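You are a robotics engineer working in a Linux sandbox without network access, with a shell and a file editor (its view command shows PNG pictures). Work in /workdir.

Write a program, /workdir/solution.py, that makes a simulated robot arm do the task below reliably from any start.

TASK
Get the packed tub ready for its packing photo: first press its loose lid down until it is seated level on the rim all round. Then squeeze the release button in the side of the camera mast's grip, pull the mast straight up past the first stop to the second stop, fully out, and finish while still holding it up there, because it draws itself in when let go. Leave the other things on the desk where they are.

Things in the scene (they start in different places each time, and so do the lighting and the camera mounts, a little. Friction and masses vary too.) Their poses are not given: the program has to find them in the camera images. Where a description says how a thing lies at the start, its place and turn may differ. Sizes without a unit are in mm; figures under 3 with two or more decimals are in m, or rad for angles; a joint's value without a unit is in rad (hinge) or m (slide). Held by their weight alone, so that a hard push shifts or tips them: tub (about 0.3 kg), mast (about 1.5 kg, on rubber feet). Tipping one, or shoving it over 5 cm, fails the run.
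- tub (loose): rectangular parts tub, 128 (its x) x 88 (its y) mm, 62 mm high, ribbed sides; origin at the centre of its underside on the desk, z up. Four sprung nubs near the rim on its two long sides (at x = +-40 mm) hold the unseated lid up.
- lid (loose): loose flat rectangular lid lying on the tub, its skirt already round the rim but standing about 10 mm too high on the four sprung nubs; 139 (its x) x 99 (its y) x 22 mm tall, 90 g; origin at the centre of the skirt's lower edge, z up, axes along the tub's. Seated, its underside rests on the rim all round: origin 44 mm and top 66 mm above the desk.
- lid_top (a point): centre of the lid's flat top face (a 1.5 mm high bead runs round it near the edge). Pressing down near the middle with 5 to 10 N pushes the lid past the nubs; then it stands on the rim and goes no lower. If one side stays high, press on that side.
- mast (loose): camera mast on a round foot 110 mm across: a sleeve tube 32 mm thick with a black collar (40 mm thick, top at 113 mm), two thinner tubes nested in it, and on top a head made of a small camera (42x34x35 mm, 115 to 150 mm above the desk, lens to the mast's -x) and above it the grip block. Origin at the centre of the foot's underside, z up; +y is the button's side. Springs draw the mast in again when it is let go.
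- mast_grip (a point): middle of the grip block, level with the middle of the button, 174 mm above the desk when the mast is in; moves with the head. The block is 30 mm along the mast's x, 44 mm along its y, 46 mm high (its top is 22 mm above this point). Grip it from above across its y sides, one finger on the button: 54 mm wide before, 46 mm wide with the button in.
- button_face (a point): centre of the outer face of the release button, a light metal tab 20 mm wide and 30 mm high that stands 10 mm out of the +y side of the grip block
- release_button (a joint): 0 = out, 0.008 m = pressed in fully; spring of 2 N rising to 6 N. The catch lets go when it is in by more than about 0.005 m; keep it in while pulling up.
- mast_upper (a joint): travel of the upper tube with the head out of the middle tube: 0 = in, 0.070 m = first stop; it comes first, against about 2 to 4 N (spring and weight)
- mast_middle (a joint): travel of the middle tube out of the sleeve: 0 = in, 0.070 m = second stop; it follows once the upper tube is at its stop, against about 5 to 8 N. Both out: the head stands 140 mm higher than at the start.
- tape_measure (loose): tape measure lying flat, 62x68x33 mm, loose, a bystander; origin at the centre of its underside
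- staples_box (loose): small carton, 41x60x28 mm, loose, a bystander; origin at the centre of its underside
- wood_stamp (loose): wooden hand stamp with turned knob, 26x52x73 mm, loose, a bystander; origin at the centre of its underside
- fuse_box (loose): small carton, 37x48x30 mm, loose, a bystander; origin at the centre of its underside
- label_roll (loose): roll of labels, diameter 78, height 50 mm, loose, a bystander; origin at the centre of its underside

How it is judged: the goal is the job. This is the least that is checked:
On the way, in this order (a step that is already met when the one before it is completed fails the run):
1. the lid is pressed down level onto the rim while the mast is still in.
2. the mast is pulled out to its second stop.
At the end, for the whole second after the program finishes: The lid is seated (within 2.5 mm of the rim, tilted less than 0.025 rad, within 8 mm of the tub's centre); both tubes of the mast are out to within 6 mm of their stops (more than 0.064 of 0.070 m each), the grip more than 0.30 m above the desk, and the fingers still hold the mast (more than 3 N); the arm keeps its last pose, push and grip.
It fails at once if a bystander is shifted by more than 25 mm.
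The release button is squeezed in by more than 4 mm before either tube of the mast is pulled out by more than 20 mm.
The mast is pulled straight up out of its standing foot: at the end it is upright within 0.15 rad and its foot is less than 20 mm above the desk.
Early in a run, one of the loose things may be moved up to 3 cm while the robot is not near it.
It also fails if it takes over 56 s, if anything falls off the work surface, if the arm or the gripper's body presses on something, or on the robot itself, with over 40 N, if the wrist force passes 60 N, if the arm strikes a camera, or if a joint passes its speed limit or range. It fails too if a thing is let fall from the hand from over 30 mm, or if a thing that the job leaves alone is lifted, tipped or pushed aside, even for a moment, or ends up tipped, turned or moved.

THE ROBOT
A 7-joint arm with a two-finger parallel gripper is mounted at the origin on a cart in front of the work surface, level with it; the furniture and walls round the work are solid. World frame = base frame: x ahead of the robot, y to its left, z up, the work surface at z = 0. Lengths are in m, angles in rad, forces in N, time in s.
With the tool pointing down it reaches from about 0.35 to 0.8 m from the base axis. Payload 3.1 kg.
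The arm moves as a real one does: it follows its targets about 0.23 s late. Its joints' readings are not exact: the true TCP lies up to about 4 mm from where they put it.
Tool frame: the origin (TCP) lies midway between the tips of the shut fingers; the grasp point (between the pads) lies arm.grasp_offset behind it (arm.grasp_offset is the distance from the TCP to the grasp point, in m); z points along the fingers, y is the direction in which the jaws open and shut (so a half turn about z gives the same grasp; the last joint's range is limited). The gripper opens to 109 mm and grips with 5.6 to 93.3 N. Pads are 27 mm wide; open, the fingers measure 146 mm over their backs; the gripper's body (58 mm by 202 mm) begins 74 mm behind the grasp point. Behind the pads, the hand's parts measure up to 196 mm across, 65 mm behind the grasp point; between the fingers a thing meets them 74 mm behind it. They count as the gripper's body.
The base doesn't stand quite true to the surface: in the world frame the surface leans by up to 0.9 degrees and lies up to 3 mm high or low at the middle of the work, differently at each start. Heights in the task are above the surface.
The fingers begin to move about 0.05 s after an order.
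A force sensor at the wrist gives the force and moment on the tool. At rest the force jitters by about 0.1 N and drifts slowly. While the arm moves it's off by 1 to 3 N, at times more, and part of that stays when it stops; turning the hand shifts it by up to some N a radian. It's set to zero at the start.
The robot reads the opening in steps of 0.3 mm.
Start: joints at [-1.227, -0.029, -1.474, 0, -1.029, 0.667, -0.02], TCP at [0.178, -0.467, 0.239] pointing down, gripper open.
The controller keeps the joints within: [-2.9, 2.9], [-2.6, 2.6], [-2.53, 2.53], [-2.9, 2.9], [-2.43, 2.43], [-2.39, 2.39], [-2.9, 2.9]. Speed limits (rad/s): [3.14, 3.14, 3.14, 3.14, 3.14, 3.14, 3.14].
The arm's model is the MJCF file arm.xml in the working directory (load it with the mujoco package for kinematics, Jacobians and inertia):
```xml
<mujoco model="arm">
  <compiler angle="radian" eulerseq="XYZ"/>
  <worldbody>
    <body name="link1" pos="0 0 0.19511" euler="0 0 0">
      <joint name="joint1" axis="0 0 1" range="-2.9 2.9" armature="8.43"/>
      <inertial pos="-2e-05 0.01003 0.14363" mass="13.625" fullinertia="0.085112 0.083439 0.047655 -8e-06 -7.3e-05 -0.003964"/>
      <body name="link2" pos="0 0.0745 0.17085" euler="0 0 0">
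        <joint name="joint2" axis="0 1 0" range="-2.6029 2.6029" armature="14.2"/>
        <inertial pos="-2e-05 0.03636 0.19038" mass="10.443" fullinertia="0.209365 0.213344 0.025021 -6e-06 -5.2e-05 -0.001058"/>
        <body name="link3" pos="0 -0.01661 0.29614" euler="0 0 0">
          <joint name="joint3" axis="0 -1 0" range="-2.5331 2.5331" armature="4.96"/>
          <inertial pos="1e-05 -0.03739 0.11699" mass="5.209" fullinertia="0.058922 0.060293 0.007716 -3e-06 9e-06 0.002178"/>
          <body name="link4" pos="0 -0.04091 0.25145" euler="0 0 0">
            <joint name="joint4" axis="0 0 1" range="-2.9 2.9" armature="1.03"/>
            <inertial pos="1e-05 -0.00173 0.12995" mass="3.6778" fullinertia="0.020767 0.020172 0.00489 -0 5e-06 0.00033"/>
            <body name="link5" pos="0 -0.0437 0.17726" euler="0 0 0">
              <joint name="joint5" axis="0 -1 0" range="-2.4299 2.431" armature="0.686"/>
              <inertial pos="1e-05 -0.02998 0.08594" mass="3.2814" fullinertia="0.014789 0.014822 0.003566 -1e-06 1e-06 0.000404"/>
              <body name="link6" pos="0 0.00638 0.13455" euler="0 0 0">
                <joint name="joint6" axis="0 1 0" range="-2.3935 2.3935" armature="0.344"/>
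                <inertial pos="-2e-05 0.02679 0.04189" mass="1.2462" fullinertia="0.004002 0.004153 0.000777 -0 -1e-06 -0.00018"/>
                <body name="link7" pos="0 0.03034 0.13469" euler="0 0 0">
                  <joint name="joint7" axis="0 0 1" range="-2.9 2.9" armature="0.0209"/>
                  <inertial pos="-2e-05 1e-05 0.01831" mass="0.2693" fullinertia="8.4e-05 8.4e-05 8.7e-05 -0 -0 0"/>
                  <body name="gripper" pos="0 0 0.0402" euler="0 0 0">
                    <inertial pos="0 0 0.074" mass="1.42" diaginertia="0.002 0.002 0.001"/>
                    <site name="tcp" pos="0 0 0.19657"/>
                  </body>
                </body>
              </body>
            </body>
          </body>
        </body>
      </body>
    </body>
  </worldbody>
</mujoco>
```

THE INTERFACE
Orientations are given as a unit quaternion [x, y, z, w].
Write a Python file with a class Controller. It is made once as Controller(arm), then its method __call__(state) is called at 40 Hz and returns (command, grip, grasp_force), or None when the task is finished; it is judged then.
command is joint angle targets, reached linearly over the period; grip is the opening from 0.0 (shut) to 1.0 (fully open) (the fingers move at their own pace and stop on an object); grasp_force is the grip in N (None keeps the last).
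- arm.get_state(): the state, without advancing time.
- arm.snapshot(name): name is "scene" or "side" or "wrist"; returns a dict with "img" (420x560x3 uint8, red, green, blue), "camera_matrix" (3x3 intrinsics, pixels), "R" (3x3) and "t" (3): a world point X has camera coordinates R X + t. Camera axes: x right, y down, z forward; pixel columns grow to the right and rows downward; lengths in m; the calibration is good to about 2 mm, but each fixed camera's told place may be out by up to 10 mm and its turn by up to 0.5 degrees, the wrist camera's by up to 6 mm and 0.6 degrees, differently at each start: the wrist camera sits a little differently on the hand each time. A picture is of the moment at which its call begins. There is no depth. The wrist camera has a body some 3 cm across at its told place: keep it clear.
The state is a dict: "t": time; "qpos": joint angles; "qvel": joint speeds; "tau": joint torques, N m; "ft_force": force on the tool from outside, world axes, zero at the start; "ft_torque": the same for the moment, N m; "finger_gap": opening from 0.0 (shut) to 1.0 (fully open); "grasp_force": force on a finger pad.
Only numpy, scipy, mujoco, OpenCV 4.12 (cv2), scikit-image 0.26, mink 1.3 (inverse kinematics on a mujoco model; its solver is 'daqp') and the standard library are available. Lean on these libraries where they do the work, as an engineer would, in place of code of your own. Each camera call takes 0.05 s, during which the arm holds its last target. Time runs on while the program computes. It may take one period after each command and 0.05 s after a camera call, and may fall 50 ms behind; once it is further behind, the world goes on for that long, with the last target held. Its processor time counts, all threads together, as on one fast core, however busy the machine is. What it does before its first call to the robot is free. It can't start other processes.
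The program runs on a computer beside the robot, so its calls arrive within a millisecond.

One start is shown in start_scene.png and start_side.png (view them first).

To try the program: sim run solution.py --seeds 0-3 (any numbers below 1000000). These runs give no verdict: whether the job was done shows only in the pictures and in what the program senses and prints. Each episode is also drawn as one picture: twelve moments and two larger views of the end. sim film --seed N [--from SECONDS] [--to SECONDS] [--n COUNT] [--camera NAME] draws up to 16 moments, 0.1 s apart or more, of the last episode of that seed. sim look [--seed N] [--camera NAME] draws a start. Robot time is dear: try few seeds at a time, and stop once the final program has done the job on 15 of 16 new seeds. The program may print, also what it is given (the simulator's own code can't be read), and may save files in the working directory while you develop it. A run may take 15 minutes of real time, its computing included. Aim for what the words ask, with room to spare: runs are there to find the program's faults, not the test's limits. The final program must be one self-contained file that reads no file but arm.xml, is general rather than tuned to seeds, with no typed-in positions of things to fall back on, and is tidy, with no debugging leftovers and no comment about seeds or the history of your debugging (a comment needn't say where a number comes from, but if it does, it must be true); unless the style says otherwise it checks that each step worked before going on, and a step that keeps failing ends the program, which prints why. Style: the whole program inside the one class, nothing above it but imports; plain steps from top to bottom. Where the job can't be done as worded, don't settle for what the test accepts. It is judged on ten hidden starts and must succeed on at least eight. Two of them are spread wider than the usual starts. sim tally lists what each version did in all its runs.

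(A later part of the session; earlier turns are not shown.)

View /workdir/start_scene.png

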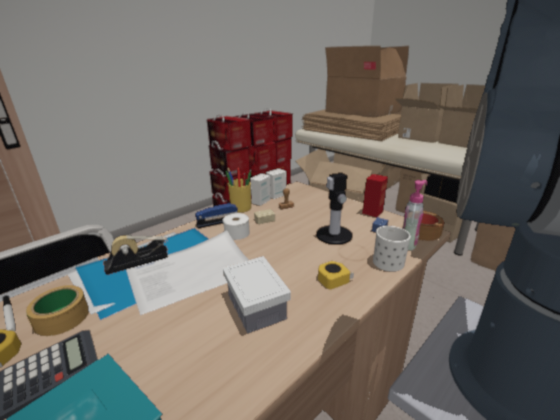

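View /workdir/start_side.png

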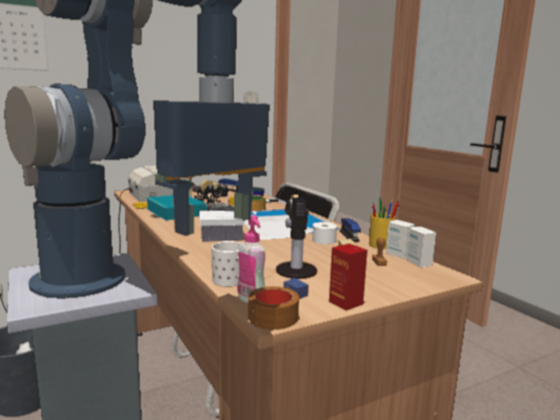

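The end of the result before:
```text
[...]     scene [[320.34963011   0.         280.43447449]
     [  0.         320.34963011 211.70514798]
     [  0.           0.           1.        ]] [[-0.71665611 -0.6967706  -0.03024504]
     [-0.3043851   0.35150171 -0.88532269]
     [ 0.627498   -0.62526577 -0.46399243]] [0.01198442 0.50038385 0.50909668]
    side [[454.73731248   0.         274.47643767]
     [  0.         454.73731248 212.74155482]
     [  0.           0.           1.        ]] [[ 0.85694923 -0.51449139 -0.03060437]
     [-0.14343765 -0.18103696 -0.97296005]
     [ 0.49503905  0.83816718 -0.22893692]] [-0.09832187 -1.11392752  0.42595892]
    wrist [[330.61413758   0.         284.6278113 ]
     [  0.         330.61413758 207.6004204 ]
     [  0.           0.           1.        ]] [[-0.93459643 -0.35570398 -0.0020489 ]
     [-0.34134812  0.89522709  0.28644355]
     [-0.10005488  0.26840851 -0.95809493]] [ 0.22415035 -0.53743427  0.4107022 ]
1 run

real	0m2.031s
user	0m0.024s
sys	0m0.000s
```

```bash
cd /workdir; cat > k.py <<'E'
import numpy as np, mujoco, pickle
np.set_printoptions(precision=4,suppress=True)
m=mujoco.MjModel.from_xml_path('arm.xml'); d=mujoco.MjData(m)
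def fk(q):
    d.qpos[:]=q; mujoco.mj_kinematics(m,d); return d.site_xpos[0].copy(), d.site_xmat[0].reshape(3,3).copy()
def back(c,uv,z):
    r=c['R'].T@np.linalg.solve(c['camera_matrix'],[*uv,1]); o=-c['R'].T@c['t']; return o+r*(z-o[2])/r[2]
if __name__=='__main__':
    D=pickle.load(open('data/p0.pkl','rb'))
    p,R=fk(D['state']['qpos']); print(p,R, d.xpos)
    c=D['wrist']; print(R.T@(-c['R'].T@c['t']-p), R.T@c['R'].T)
    s=D['scene']
    for n,uv,z in [('lid',(258,267),.076),('mast',(295,229),0),('mug',(380,262),0),('bottle',(403,243),0),('red',(366,210),0),('pens',(233,207),0),('corner',(445,228),0),('paper',(180,270),0),('teal',(100,380),0),('redstack',(240,190),0)]:
        print(n,back(s,uv,z))
E
python k.py
```

```text
[ 0.1778 -0.4648  0.2346] [[-0.356   0.9345 -0.0022]
 [ 0.9344  0.356   0.0103]
 [ 0.0103  0.0016 -0.9999]] [[ 0.      0.      0.    ]
 [ 0.      0.      0.1951]
 [ 0.0701  0.0251  0.366 ]
 [ 0.0523  0.0256  0.662 ]
 [ 0.098  -0.2233  0.6917]
 [ 0.1162 -0.4037  0.7125]
 [ 0.15   -0.4789  0.606 ]
 [ 0.1783 -0.4673  0.4713]
 [ 0.1782 -0.4668  0.4311]]
[-0.0825  0.0178 -0.177 ] [[ 0.0003  0.961   0.2765]
 [-1.      0.0002  0.0005]
 [ 0.0004 -0.2765  0.961 ]]
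lid [0.4525 0.137  0.076 ]
mast [ 0.5859 -0.1325  0.    ]
mug [ 0.3087 -0.1536  0.    ]
bottle [ 0.3051 -0.2763  0.    ]
red [ 0.4888 -0.3855  0.    ]
pens [ 0.8535 -0.1008  0.    ]
corner [ 0.2487 -0.4365  0.    ]
paper [0.6709 0.2169 0.    ]
teal [0.4983 0.4735 0.    ]
redstack [ 0.9516 -0.2135  0.    ]
```

```bash
cd /workdir; cat > probe0.py <<'E'
import numpy as np, pickle, time
class Controller:
    def __init__(self, arm):
        self.arm=arm
    def __call__(self, s):
        d={n:self.arm.snapshot(n) for n in ("scene","side","wrist")}
        d['state']=s
        tag='%08x'%(int(d['scene']['img'].astype(np.int64).sum())&0xffffffff)
        print(tag)
        pickle.dump(d,open('data/s_%s.pkl'%tag,'wb'))
        return None
E
sim run probe0.py --seeds 0-11 | grep -A0 -E "seed|^    [0-9a-f]{8}" | paste - - ; cat > v.py <<'E'
import glob,pickle,cv2,numpy as np,os
fs=sorted(glob.glob('data/s_*.pkl'),key=os.path.getmtime)
ims=[cv2.resize(pickle.load(open(f,'rb'))['scene']['img'][130:370,150:430,::-1],None,fx=1.7,fy=1.7,interpolation=cv2.INTER_CUBIC) for f in fs]
cv2.imwrite('m0.png',np.vstack([np.hstack(ims[4*r:4*r+4]) for r in range(3)]))
E
python v.py
```

View /workdir/m0.png

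```text
seed 0: ran (1.45 s)	--
    04df9b43	seed 1: ran (1.45 s)
--	    04b405e2
seed 2: ran (1.45 s)	--
    04ab12ab	seed 3: ran (1.45 s)
--	    04544f4f
seed 4: ran (1.45 s)	--
    04ad7565	seed 5: ran (1.45 s)
--	    04aee014
seed 6: ran (1.45 s)	--
    04f2c92a	seed 7: ran (1.45 s)
--	    04a12433
seed 8: ran (1.45 s)	--
    04c542eb	seed 9: ran (1.45 s)
--	    04f42db4
seed 10: ran (1.45 s)	--
    04e23ba1	seed 11: ran (1.45 s)
--	    044498dd
```

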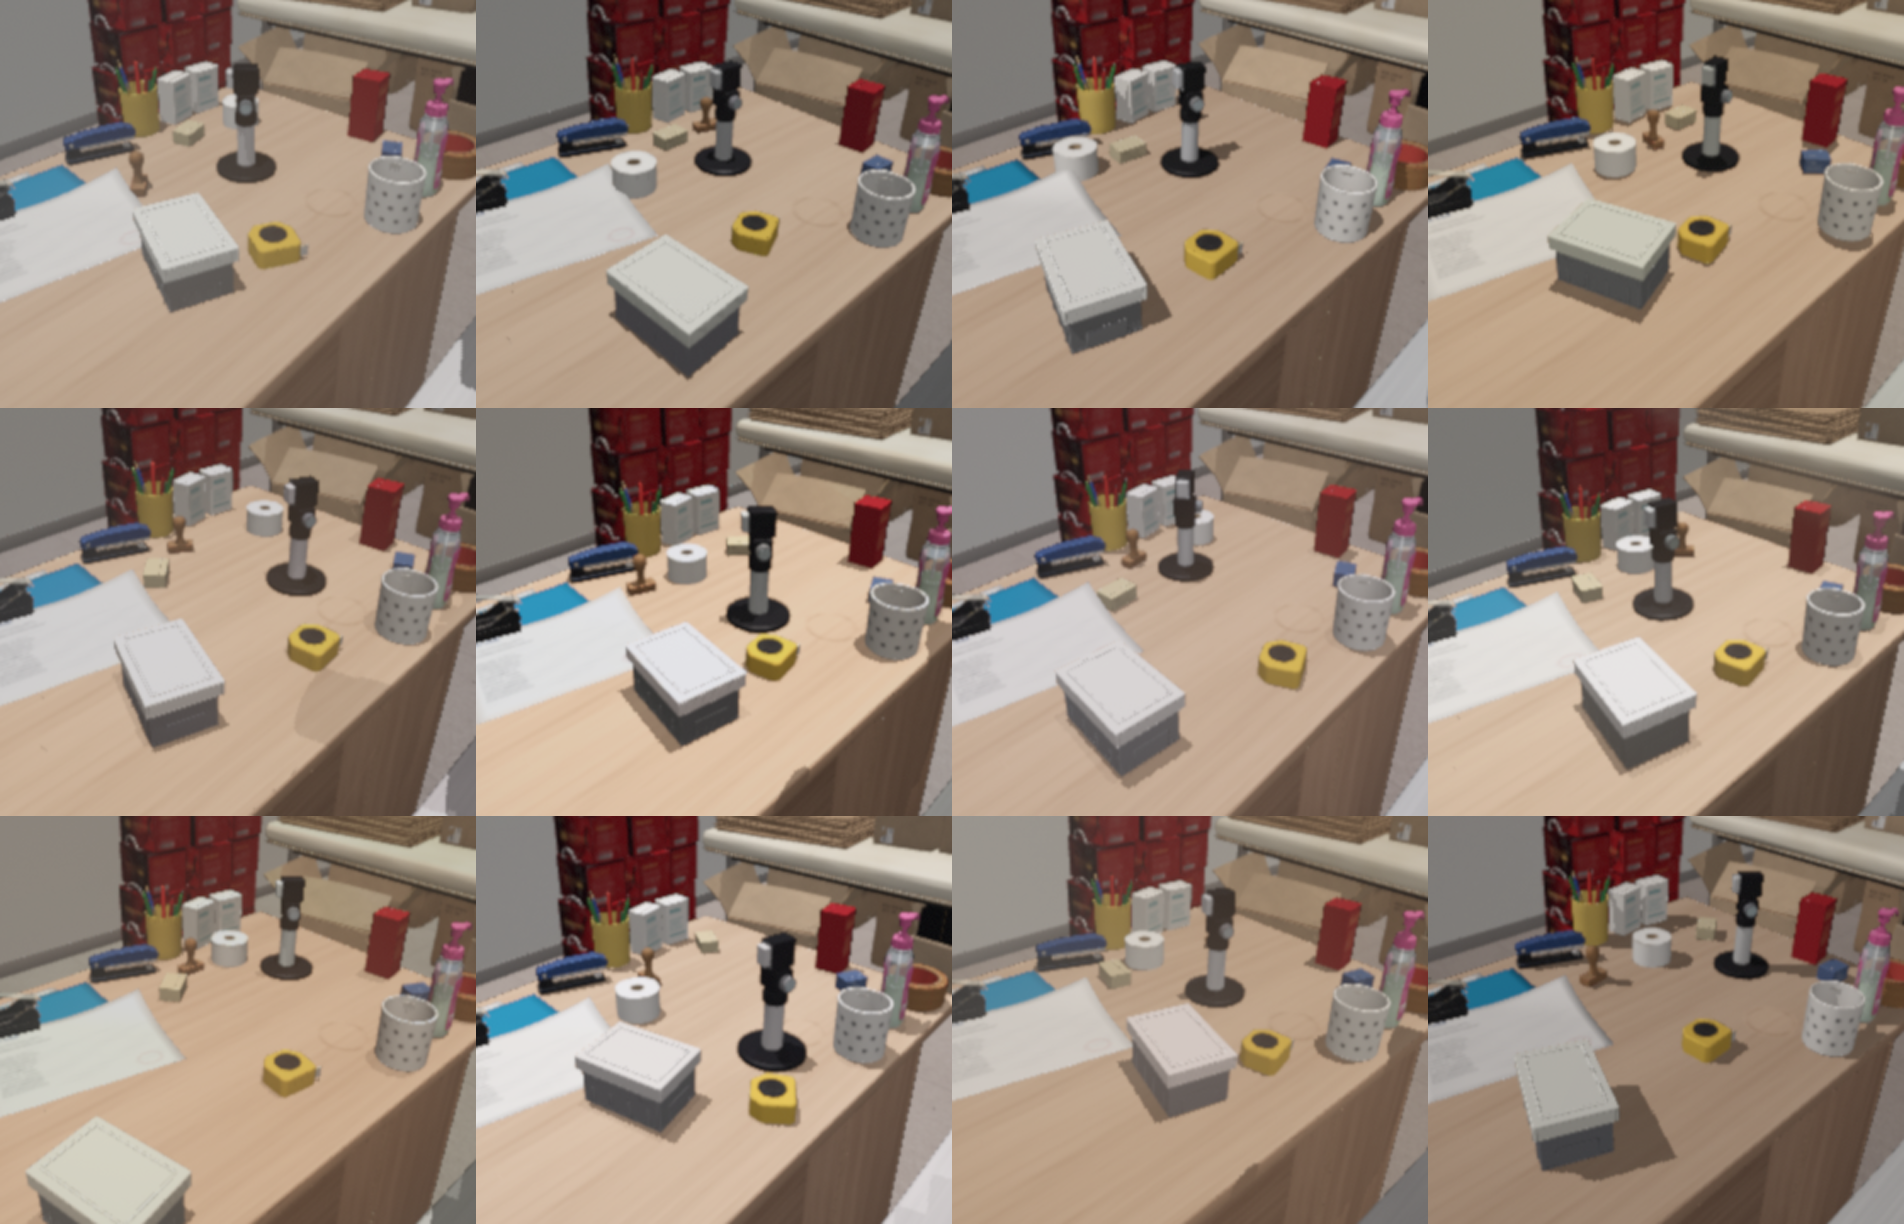

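```bash
cd /workdir; cat > coarse.py <<'E'
import glob,pickle,cv2,numpy as np,os,time
from scipy.ndimage import map_coordinates
def project(v,P):
    c=(P@v['R'].T+v['t'])@v['camera_matrix'].T
    return c[...,:2]/c[...,2:]
def sample(v,img,P):
    uv=project(v,P).astype(np.float32)
    return cv2.remap(img,uv.reshape(len(uv),-1,2),None,cv2.INTER_LINEAR,borderMode=cv2.BORDER_REPLICATE)
def place(poses,pts):
    c,s=np.cos(poses[:,2:3]),np.sin(poses[:,2:3])
    return np.stack([poses[:,:1]+c*pts[:,0]-s*pts[:,1],poses[:,1:2]+s*pts[:,0]+c*pts[:,1],np.broadcast_to(pts[:,2],(len(poses),len(pts)))],-1)
def grid():
    g=np.mgrid[0.25:0.85:0.008,-0.5:0.5:0.008].reshape(2,-1).T
    r=np.hypot(*g.T); return g[(r>0.33)&(r<0.85)]
def mast(v):
    g=grid(); o=-v['R'].T@v['t']
    poses=np.c_[g,np.arctan2(o[1]-g[:,1],o[0]-g[:,0])]
    L=cv2.cvtColor(v['img'],cv2.COLOR_RGB2GRAY).astype(np.float32)
    a=np.linspace(-2,2,9); ring=lambda r,z:np.c_[r*np.cos(a),r*np.sin(a),np.full(len(a),z)]
    col=lambda zs:np.array([[0.01,0,z] for z in zs])
    S=lambda p:sample(v,L,place(poses,p))
    foot=S(ring(0.04,0.01)); desk=S(ring(0.075,0)); tube=S(col([.04,.055,.07,.085])); head=S(col([.11,.16,.19,.195]))
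    f=foot.mean(1)+foot.std(1)
    sc=np.minimum(np.median(desk,1),tube.mean(1))-np.maximum(f,np.median(head,1))
    return poses,sc
def lid(v):
    g=grid(); o=-v['R'].T@v['t']
    L=cv2.cvtColor(v['img'],cv2.COLOR_RGB2GRAY).astype(np.float32)
    W=v['img'].min(2).astype(np.float32)
    top=np.array([[x,y,.076] for x in np.linspace(-.058,.058,4) for y in np.linspace(-.038,.038,3)])
    out=[];P=[]
    for yaw in np.arange(0,np.pi,np.pi/18):
        poses=np.c_[g,np.full(len(g),yaw)]
        d=o[:2]-g; sx=d@[np.cos(yaw),np.sin(yaw)]; sy=d@[-np.sin(yaw),np.cos(yaw)]
        t=sample(v,W,place(poses,top))
        wall=0
        for k,(w,s) in enumerate([(0,sx),(1,sy)]):
            u=np.linspace(-.8,.8,4)
            pts=np.array([[.064,.044*a,z] if k==0 else [.064*a,.044,z] for a in u for z in (.012,.035)])
            pp=poses.copy(); pp[:,2]+=np.pi*(s<0)
            b=sample(v,L,place(pp,pts))
            wall=wall+(b.mean(1)+b.std(1))*np.abs(s)/(np.abs(sx)+np.abs(sy))
        out.append(t.mean(1)-t.std(1)-wall);P.append(poses)
    return np.concatenate(P),np.concatenate(out)
if __name__=='__main__':
  ims=[]
  for f in sorted(glob.glob('data/s_*.pkl'),key=os.path.getmtime):
    v=pickle.load(open(f,'rb'))['scene']; im=v['img'][...,::-1].copy()
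    r=[]
    for fn in (lid,mast):
        t=time.process_time();P,s=fn(v);t=time.process_time()-t
        i=s.argmax(); far=np.hypot(*(P[:,:2]-P[i,:2]).T)>.08
        r.append(f"{P[i].round(3)} {s[i]:.0f} / {s[far].max():.0f} {P[far][s[far].argmax()][:2].round(2)} t={t:.2f}")
        pts=np.array([[.0695,.0495,.076],[-.0695,.0495,.076],[-.0695,-.0495,.076],[.0695,-.0495,.076]]) if fn is lid else np.array([[0,0,0],[0,0,.196]])
        cv2.polylines(im,[project(v,place(P[i:i+1],pts)[0]).round().astype(np.int32)],True,(0,255,0))
    print(*r); ims.append(im[130:400,150:430])
  cv2.imwrite('m0.png',np.vstack([np.hstack(ims[4*r:4*r+4]) for r in range(3)]))
E
python coarse.py
```

View /workdir/m0.png

```text
[0.458 0.132 2.793] 94 / 27 [0.56 0.2 ] t=0.44 [ 0.586 -0.116  2.321] 66 / 20 [0.81 0.14] t=0.02
[0.386 0.204 0.   ] 123 / 28 [0.57 0.23] t=0.25 [ 0.642 -0.132  2.343] 56 / 32 [0.82 0.16] t=0.01
[0.45  0.228 2.793] 100 / 28 [0.27 0.31] t=0.25 [ 0.61  -0.108  2.352] 109 / 41 [ 0.83 -0.14] t=0.02
[0.49  0.172 0.349] 99 / 32 [0.56 0.21] t=0.25 [ 0.602 -0.156  2.265] 83 / 21 [0.5  0.18] t=0.02
[0.458 0.204 2.793] 111 / 27 [0.3  0.35] t=0.25 [ 0.538 -0.164  2.204] 60 / 34 [0.82 0.16] t=0.01
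[0.458 0.156 2.967] 155 / 36 [0.29 0.29] t=0.25 [ 0.53  -0.076  2.271] 57 / 47 [0.82 0.16] t=0.01
[0.458 0.228 2.967] 108 / 24 [0.59 0.32] t=0.25 [ 0.69  -0.14   2.341] 69 / 29 [ 0.67 -0.48] t=0.01
[0.41  0.164 2.793] 133 / 33 [0.29 0.32] t=0.25 [0.378 0.164 2.411] 59 / 41 [ 0.73 -0.16] t=0.02
[0.378 0.332 0.175] 91 / 17 [0.58 0.2 ] t=0.25 [ 0.658 -0.26   2.266] 72 / 32 [ 0.68 -0.48] t=0.02
[0.49  0.156 0.175] 134 / 39 [0.3  0.31] t=0.24 [ 0.402 -0.044  2.159] 81 / 53 [0.46 0.14] t=0.02
[0.45  0.1   2.793] 88 / 23 [0.57 0.2 ] t=0.25 [ 0.578 -0.116  2.3  ] 67 / 37 [0.41 0.11] t=0.01
[0.442 0.252 2.618] 86 / 35 [0.8  0.28] t=0.24 [ 0.57  -0.236  2.213] 106 / 32 [ 0.82 -0.12] t=0.01
```

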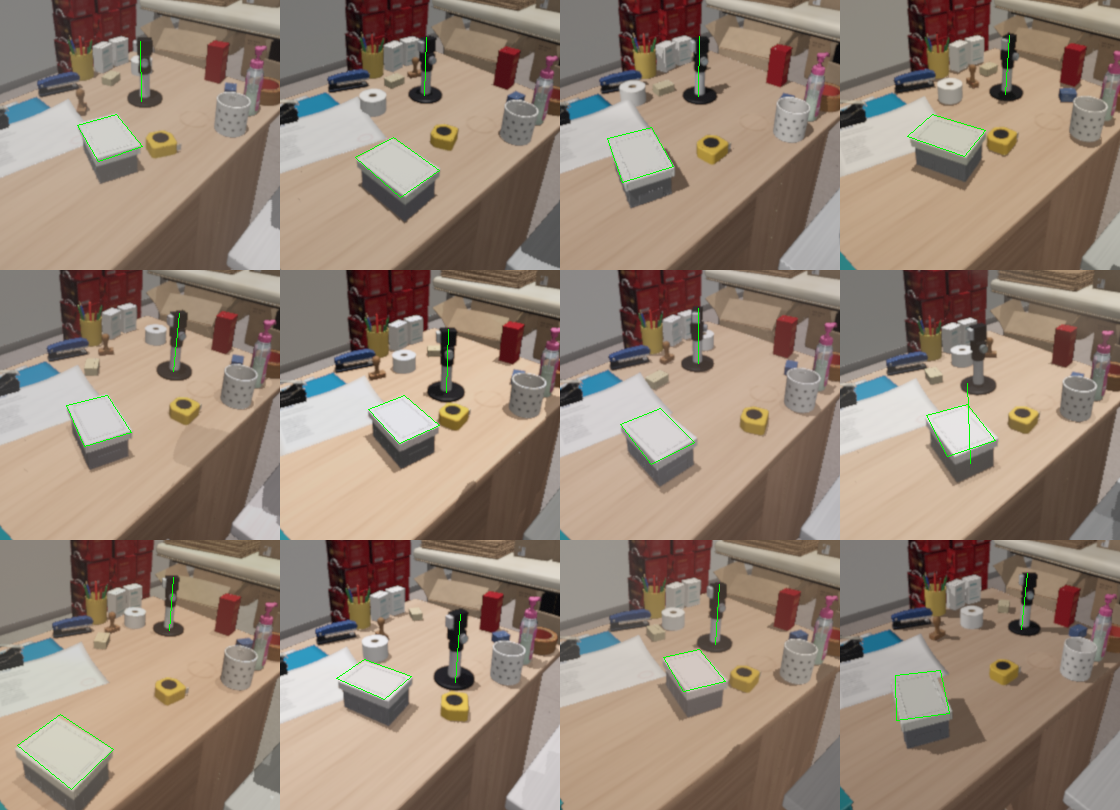

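```bash
cd /workdir; cat > probe1.py <<'E'
import numpy as np, pickle, cv2, mujoco, mink
exec(open('/workdir/coarse.py').read().split("if __name__")[0])
class Controller:
    DT=0.025
    def __init__(self, arm):
        self.arm=arm
        self.model=mujoco.MjModel.from_xml_path('arm.xml'); self.data=mujoco.MjData(self.model)
        self.cfg=mink.Configuration(self.model)
        self.task=mink.FrameTask('tcp','site',1.0,0.5)
        self.post=mink.PostureTask(self.model,cost=np.array([0,1,1,30,1,1,0])*1e-3)
        self.lim=[mink.ConfigurationLimit(self.model)]
        self.grip=1.0; self.force=20; self.g=self.run(); self.log=[]; self.views=[]; self.tagn=''
    def __call__(self,s):
        self.s=s
        try: next(self.g)
        except StopIteration:
            pickle.dump((self.log,self.views),open('data/w_%s.pkl'%self.tag,'wb')); print(self.tag); return None
        self.log.append((s['t'],self.tagn,self.p.copy(),self.tcp(),s['ft_force'],s['finger_gap'],s['grasp_force'],s['ft_torque']))
        return self.cfg.q.copy(),self.grip,self.force
    def tcp(self):
        self.data.qpos[:]=self.s['qpos']; mujoco.mj_kinematics(self.model,self.data); return self.data.site_xpos[0].copy()
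    def aim(self,p,yaw):
        self.p,self.yaw=np.array(p,float),yaw
        c,s=np.cos(yaw),np.sin(yaw)
        self.task.set_target(mink.SE3.from_rotation_and_translation(mink.SO3.from_matrix(np.array([[c,s,0],[s,-c,0],[0,0,-1.]])),self.p))
        for _ in range(2):
            self.cfg.integrate_inplace(mink.solve_ik(self.cfg,[self.task,self.post],self.DT,'daqp',1e-6,limits=self.lim),self.DT)
    def move(self,p,yaw=None,v=0.3):
        p0,y0=self.p,self.yaw; yaw=y0 if yaw is None else yaw; p=np.array(p)
        T=max(0.4,np.linalg.norm(p-p0)/v+.2,abs(yaw-y0)/1.4)
        n=int(T/self.DT)
        for i in range(1,n+1):
            u=(1-np.cos(np.pi*i/n))/2
            self.aim(p0+u*(p-p0),y0+u*(yaw-y0)); yield
    def wait(self,T):
        for _ in range(int(T/self.DT)): yield
    def snap(self,tag,name='wrist'):
        v=self.arm.snapshot(name); v['q']=self.s['qpos']; v['tag']=tag; self.views.append(v); return v
    def run(self):
        self.cfg.update(self.s['qpos']); self.post.set_target(self.s['qpos'])
        self.p=self.tcp(); q=self.s['qpos']; self.yaw=q[0]+np.pi-q[6]
        v=self.snap('scene','scene'); self.tag='%08x'%(int(v['img'].astype(np.int64).sum()))
        P,s=lid(v); L=P[s.argmax()]; P,s=mast(v); s[np.hypot(*(P[:,:2]-L[:2]).T)<.1]=0; M=P[s.argmax()]
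        print(L,M)
        yield from self.move(self.p+[0,0,.1])
        yield from self.move([*M[:2],.33],np.pi/2)
        yield from self.move([*M[:2],.24])
        for y in (np.pi/2,np.pi,1.5*np.pi):
            yield from self.move(self.p,y); yield from self.wait(.6); self.snap('mast')
        yield from self.move([*M[:2],.3])
        yield from self.move([*L[:2],.3])
        yield from self.move([*L[:2],.16])
        for y in (1.5*np.pi,np.pi/2):
            yield from self.move(self.p,y); yield from self.wait(.6); self.snap('lid')
        self.grip=0
        yield from self.move([*L[:2],.092],np.pi); yield from self.wait(.6); self.snap('near')
        f0=self.s['ft_force'][2]; self.tagn='press'
        while self.p[2]>.05:
            f=self.s['ft_force'][2]-f0
            if f>16: break
            self.aim(self.p-[0,0,.005*self.DT],self.yaw); yield
        yield from self.wait(.8)
        for i in range(40):
            self.aim(self.p+[0,0,.005*self.DT],self.yaw); yield
        yield from self.wait(.4)
        self.snap('after','scene')
E
sim run probe1.py --seeds 5,6 || sim run probe1.py --seeds 5-6
```

```text
seed 5: ran (24.72 s, 0.19 s of it while the program computed)
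  peaks (forces smoothed over 0.04 s; joint_speed as a share of its limit): {'wrist_N': 22.59, 'joint_speed': 0.69}
  printed:
    [0.458      0.156      2.96705973] [ 0.53       -0.076       2.27099063]
    04aee014
seed 6: ran (25.14 s, 0.19 s of it while the program computed)
  peaks (forces smoothed over 0.04 s; joint_speed as a share of its limit): {'wrist_N': 23.07, 'joint_speed': 0.69}
  printed:
    [0.458      0.228      2.96705973] [ 0.69       -0.14        2.34062178]
    04f2c92a
seed 5 drawn, picture: /workdir/pics/film_15_5.png
seed 6 drawn, picture: /workdir/pics/film_15_6.png
2 run
```

```bash
cd /workdir; cat > v.py <<'E'
import pickle,cv2,numpy as np
np.set_printoptions(precision=2,suppress=True,linewidth=150)
rows=[]
for t in ('04aee014','04f2c92a'):
    log,vs=pickle.load(open(f'data/w_{t}.pkl','rb'))
    ims=[v['img'][...,::-1] for v in vs[1:7]]
    rows+=[np.hstack(ims[:3]),np.hstack(ims[3:])]
    for l in [l for l in log if l[1]=='press'][::6]: print(round(l[0],2),l[2]*1e3,l[3]*1e3,l[4])
cv2.imwrite('m0.png',np.vstack(rows))
E
python v.py
```

View /workdir/m0.png

View /workdir/pics/film_15_5.png

```text
15.27 [458.   156.    91.88] [458.08 156.07  92.12] [-0.37 -0.09 -0.35]
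15.47 [458.   156.    91.12] [458.05 156.06  92.04] [-0.37  0.08 -0.31]
15.62 [458.   156.    90.38] [458.14 156.09  91.61] [-0.19  0.29 -0.64]
15.77 [458.   156.    89.62] [457.96 156.03  90.8 ] [-0.24 -0.24 -0.26]
15.92 [458.   156.    88.88] [457.99 156.04  90.08] [-0.49 -0.15 -0.35]
16.07 [458.   156.    88.12] [457.99 156.04  89.34] [-0.34 -0.12 -0.18]
16.22 [458.   156.    87.38] [457.99 156.04  88.6 ] [-0.01 -0.24 -0.43]
16.37 [458.   156.    86.62] [457.99 156.04  87.85] [ 0.01 -0.12 -0.35]
16.52 [458.   156.    85.88] [457.99 156.04  87.1 ] [ 0.14 -0.35 -0.24]
16.67 [458.   156.    85.12] [457.99 156.04  86.35] [-0.   -0.04 -0.28]
16.82 [458.   156.    84.37] [457.99 156.04  85.6 ] [-0.24 -0.22 -0.02]
16.97 [458.   156.    83.62] [457.99 156.04  84.85] [ 0.11 -0.1   0.12]
17.12 [458.   156.    82.87] [457.99 156.04  84.1 ] [-0.19 -0.35 -0.15]
17.27 [458.   156.    82.12] [457.99 156.04  83.35] [ 0.19  0.05 -0.05]
17.42 [458.   156.    81.37] [457.99 156.04  82.6 ] [-0.35 -0.09 -0.16]
17.57 [458.   156.    80.62] [457.99 156.04  81.85] [-0.26 -0.17 -0.52]
17.72 [458.   156.    79.87] [457.99 156.04  81.1 ] [-0.01 -0.13 -0.56]
17.87 [458.   156.    79.12] [458.   156.04  80.35] [-0.14 -0.22 -0.84]
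18.02 [458.   156.    78.37] [457.99 156.04  79.6 ] [ 0.19 -0.1  -0.28]
18.17 [458.   156.    77.62] [458.   156.04  78.86] [-0.17 -0.39 -0.36]
18.32 [458.   156.    76.87] [457.99 156.04  78.1 ] [-0.28 -0.13 -0.27]
18.47 [458.   156.    76.12] [457.99 156.04  77.35] [ 0.16 -0.   -0.32]
18.62 [458.   156.    75.37] [457.99 156.04  76.6 ] [-0.1  -0.02 -0.1 ]
18.77 [458.   156.    74.62] [458.   156.04  75.85] [-0.14 -0.12 -0.02]
18.92 [458.   156.    73.87] [458.01 156.06  75.13] [-0.13 -0.04  0.58]
19.07 [458.   156.    73.12] [458.27 156.22  74.74] [-0.64  0.39  3.16]
19.22 [458.   156.    72.37] [458.68 156.42  74.29] [-0.37  0.74  5.34]
19.37 [458.   156.    71.62] [459.06 156.48  73.69] [0.13 0.74 6.78]
19.52 [458.   156.    70.87] [459.16 156.46  72.96] [0.3  0.35 6.57]
19.67 [458.   156.    70.12] [459.22 156.45  72.16] [0.7  0.5  5.23]
19.82 [458.   156.    69.37] [459.23 156.44  71.22] [1.07 0.27 4.47]
19.97 [458.   156.    68.62] [458.74 156.35  69.96] [1.06 0.53 4.  ]
20.12 [458.   156.    67.87] [458.05 156.17  69.16] [0.28 0.67 3.37]
20.27 [458.   156.    67.12] [457.59 156.04  68.05] [0.3  0.73 1.51]
20.42 [458.   156.    66.37] [457.31 155.93  67.2 ] [-0.    0.31  0.31]
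20.57 [458.   156.    65.62] [457.12 155.83  66.44] [-0.17  0.12  0.41]
20.72 [458.   156.    64.87] [457.46 155.84  65.89] [-0.46 -0.5   0.2 ]
20.87 [458.   156.    64.12] [457.71 155.86  65.66] [-1.35 -0.53  3.6 ]
21.02 [458.   156.    63.37] [457.73 155.87  65.61] [-2.94 -1.41 10.81]
21.17 [458.   156.    62.75] [457.81 155.89  65.58] [-3.69 -1.81 15.7 ]
21.32 [458.   156.    62.75] [457.88 155.9   65.56] [-4.63 -2.15 19.95]
21.47 [458.   156.    62.75] [457.89 155.91  65.55] [-5.27 -2.06 21.46]
21.62 [458.   156.    62.75] [457.89 155.91  65.54] [-5.27 -2.38 21.88]
21.77 [458.   156.    62.75] [457.9  155.91  65.55] [-5.31 -2.29 22.16]
21.92 [458.   156.    62.75] [457.97 155.92  65.55] [-5.05 -2.25 21.84]
22.07 [458.   156.    63.37] [457.98 155.92  65.55] [-5.15 -2.23 21.84]
22.22 [458.   156.    64.12] [457.98 155.92  65.55] [-5.04 -2.27 21.75]
22.37 [458.   156.    64.87] [458.05 155.94  65.55] [-4.82 -2.27 21.64]
22.52 [458.   156.    65.62] [458.05 155.94  65.55] [-4.74 -2.31 21.09]
22.67 [458.   156.    66.37] [458.05 155.94  65.57] [-3.93 -1.66 16.85]
22.82 [458.   156.    67.12] [458.13 155.95  65.6 ] [-2.74 -1.4  11.67]
22.97 [458.   156.    67.75] [458.14 155.95  65.63] [-1.64 -1.01  6.63]
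23.12 [458.   156.    67.75] [458.13 155.94  65.68] [-0.06 -0.47  1.09]
23.27 [458.   156.    67.75] [457.73 155.85  66.37] [-0.41 -0.19 -0.23]
16.19 [458.   228.    91.88] [458.09 228.    92.11] [-0.64 -0.13 -0.1 ]
16.39 [458.   228.    91.12] [458.07 227.99  92.03] [-0.63 -0.08 -0.19]
16.54 [458.   228.    90.38] [458.18 228.04  91.64] [-0.44 -0.05 -0.1 ]
16.69 [458.   228.    89.62] [457.99 227.95  90.8 ] [-0.17 -0.11 -0.41]
16.84 [458.   228.    88.88] [458.02 227.96  90.08] [-0.33 -0.04 -0.15]
16.99 [458.   228.    88.12] [458.02 227.96  89.34] [-0.46 -0.07 -0.24]
17.14 [458.   228.    87.38] [458.02 227.96  88.6 ] [-0.39  0.18 -0.23]
17.29 [458.   228.    86.62] [458.02 227.96  87.85] [-0.91  0.34 -0.34]
17.44 [458.   228.    85.88] [458.02 227.96  87.1 ] [-0.4   0.35 -0.36]
17.59 [458.   228.    85.12] [458.02 227.96  86.35] [-0.45  0.28 -0.25]
17.74 [458.   228.    84.37] [458.01 227.99  85.6 ] [-0.61  0.04 -0.18]
17.89 [458.   228.    83.62] [457.98 228.05  84.85] [-0.29  0.04 -0.34]
18.04 [458.   228.    82.87] [457.98 228.05  84.1 ] [-0.38  0.06 -0.37]
18.19 [458.   228.    82.12] [457.98 228.06  83.35] [-0.58  0.16 -0.17]
18.34 [458.   228.    81.37] [457.98 228.06  82.6 ] [-0.86 -0.04 -0.17]
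18.49 [458.   228.    80.62] [457.98 228.06  81.85] [-0.56  0.24 -0.13]
18.64 [458.   228.    79.87] [457.98 228.06  81.1 ] [-0.6   0.19 -0.12]
18.79 [458.   228.    79.12] [457.98 228.06  80.35] [-0.56  0.13  0.06]
18.94 [458.   228.    78.37] [457.98 228.06  79.6 ] [-0.71  0.3  -0.15]
19.09 [458.   228.    77.62] [457.98 228.06  78.85] [-0.57  0.27 -0.35]
19.24 [458.   228.    76.87] [457.98 228.06  78.1 ] [-0.36  0.1  -0.27]
19.39 [458.   228.    76.12] [458.1  228.2   77.63] [-0.88  0.39  2.1 ]
19.54 [458.   228.    75.37] [458.34 228.3   77.25] [-1.04  0.34  5.87]
19.69 [458.   228.    74.62] [458.75 228.42  76.78] [-0.82  0.14  7.26]
19.84 [458.   228.    73.87] [458.97 228.46  76.1 ] [-0.27 -0.04  7.02]
19.99 [458.   228.    73.12] [459.26 228.54  75.32] [ 0.28 -0.12  6.43]
20.14 [458.   228.    72.37] [459.29 228.53  74.29] [0.83 0.23 3.71]
20.29 [458.   228.    71.62] [458.73 228.3   73.32] [ 0.42 -0.23  5.32]
20.44 [458.   228.    70.87] [458.42 228.24  72.37] [0.35 0.63 4.96]
20.59 [458.   228.    70.12] [457.83 228.04  71.14] [0.14 0.74 3.09]
20.74 [458.   228.    69.37] [457.42 227.92  70.12] [-0.13  0.98  1.01]
20.89 [458.   228.    68.62] [457.25 227.86  69.44] [-0.88  0.71  1.01]
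21.04 [458.   228.    67.87] [457.36 227.82  68.77] [-1.01  0.04  0.5 ]
21.19 [458.   228.    67.12] [457.6  227.87  68.41] [-1.05 -0.35  1.75]
21.34 [458.   228.    66.37] [457.64 227.88  68.34] [-2.71 -1.17  8.33]
21.49 [458.   228.    65.62] [457.66 227.88  68.3 ] [-3.52 -1.78 13.06]
21.64 [458.   228.    65.25] [457.76 227.92  68.27] [-4.43 -2.21 17.97]
21.79 [458.   228.    65.25] [457.77 227.92  68.25] [-4.95 -2.64 21.26]
21.94 [458.   228.    65.25] [457.77 227.92  68.25] [-5.2  -2.73 22.32]
22.09 [458.   228.    65.25] [457.77 227.92  68.25] [-5.56 -2.91 22.31]
22.24 [458.   228.    65.25] [457.77 227.92  68.25] [-5.59 -2.68 22.46]
22.39 [458.   228.    65.37] [457.77 227.92  68.25] [-5.59 -2.89 22.26]
22.54 [458.   228.    66.12] [457.77 227.92  68.25] [-5.51 -2.69 22.5 ]
22.69 [458.   228.    66.87] [457.77 227.92  68.25] [-5.36 -2.63 22.42]
22.84 [458.   228.    67.62] [457.77 227.92  68.25] [-5.44 -2.65 22.53]
22.99 [458.   228.    68.37] [457.77 227.92  68.25] [-5.27 -2.54 21.28]
23.14 [458.   228.    69.12] [457.77 227.92  68.28] [-4.56 -2.21 16.55]
23.29 [458.   228.    69.87] [457.76 227.92  68.31] [-3.27 -1.66 11.76]
23.44 [458.   228.    70.25] [457.77 227.92  68.35] [-2.31 -1.16  7.03]
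23.59 [458.   228.    70.25] [457.76 227.92  68.38] [-1.5  -0.69  3.97]
23.74 [458.   228.    70.25] [457.84 228.01  68.61] [-0.49  0.14 -0.46]
```

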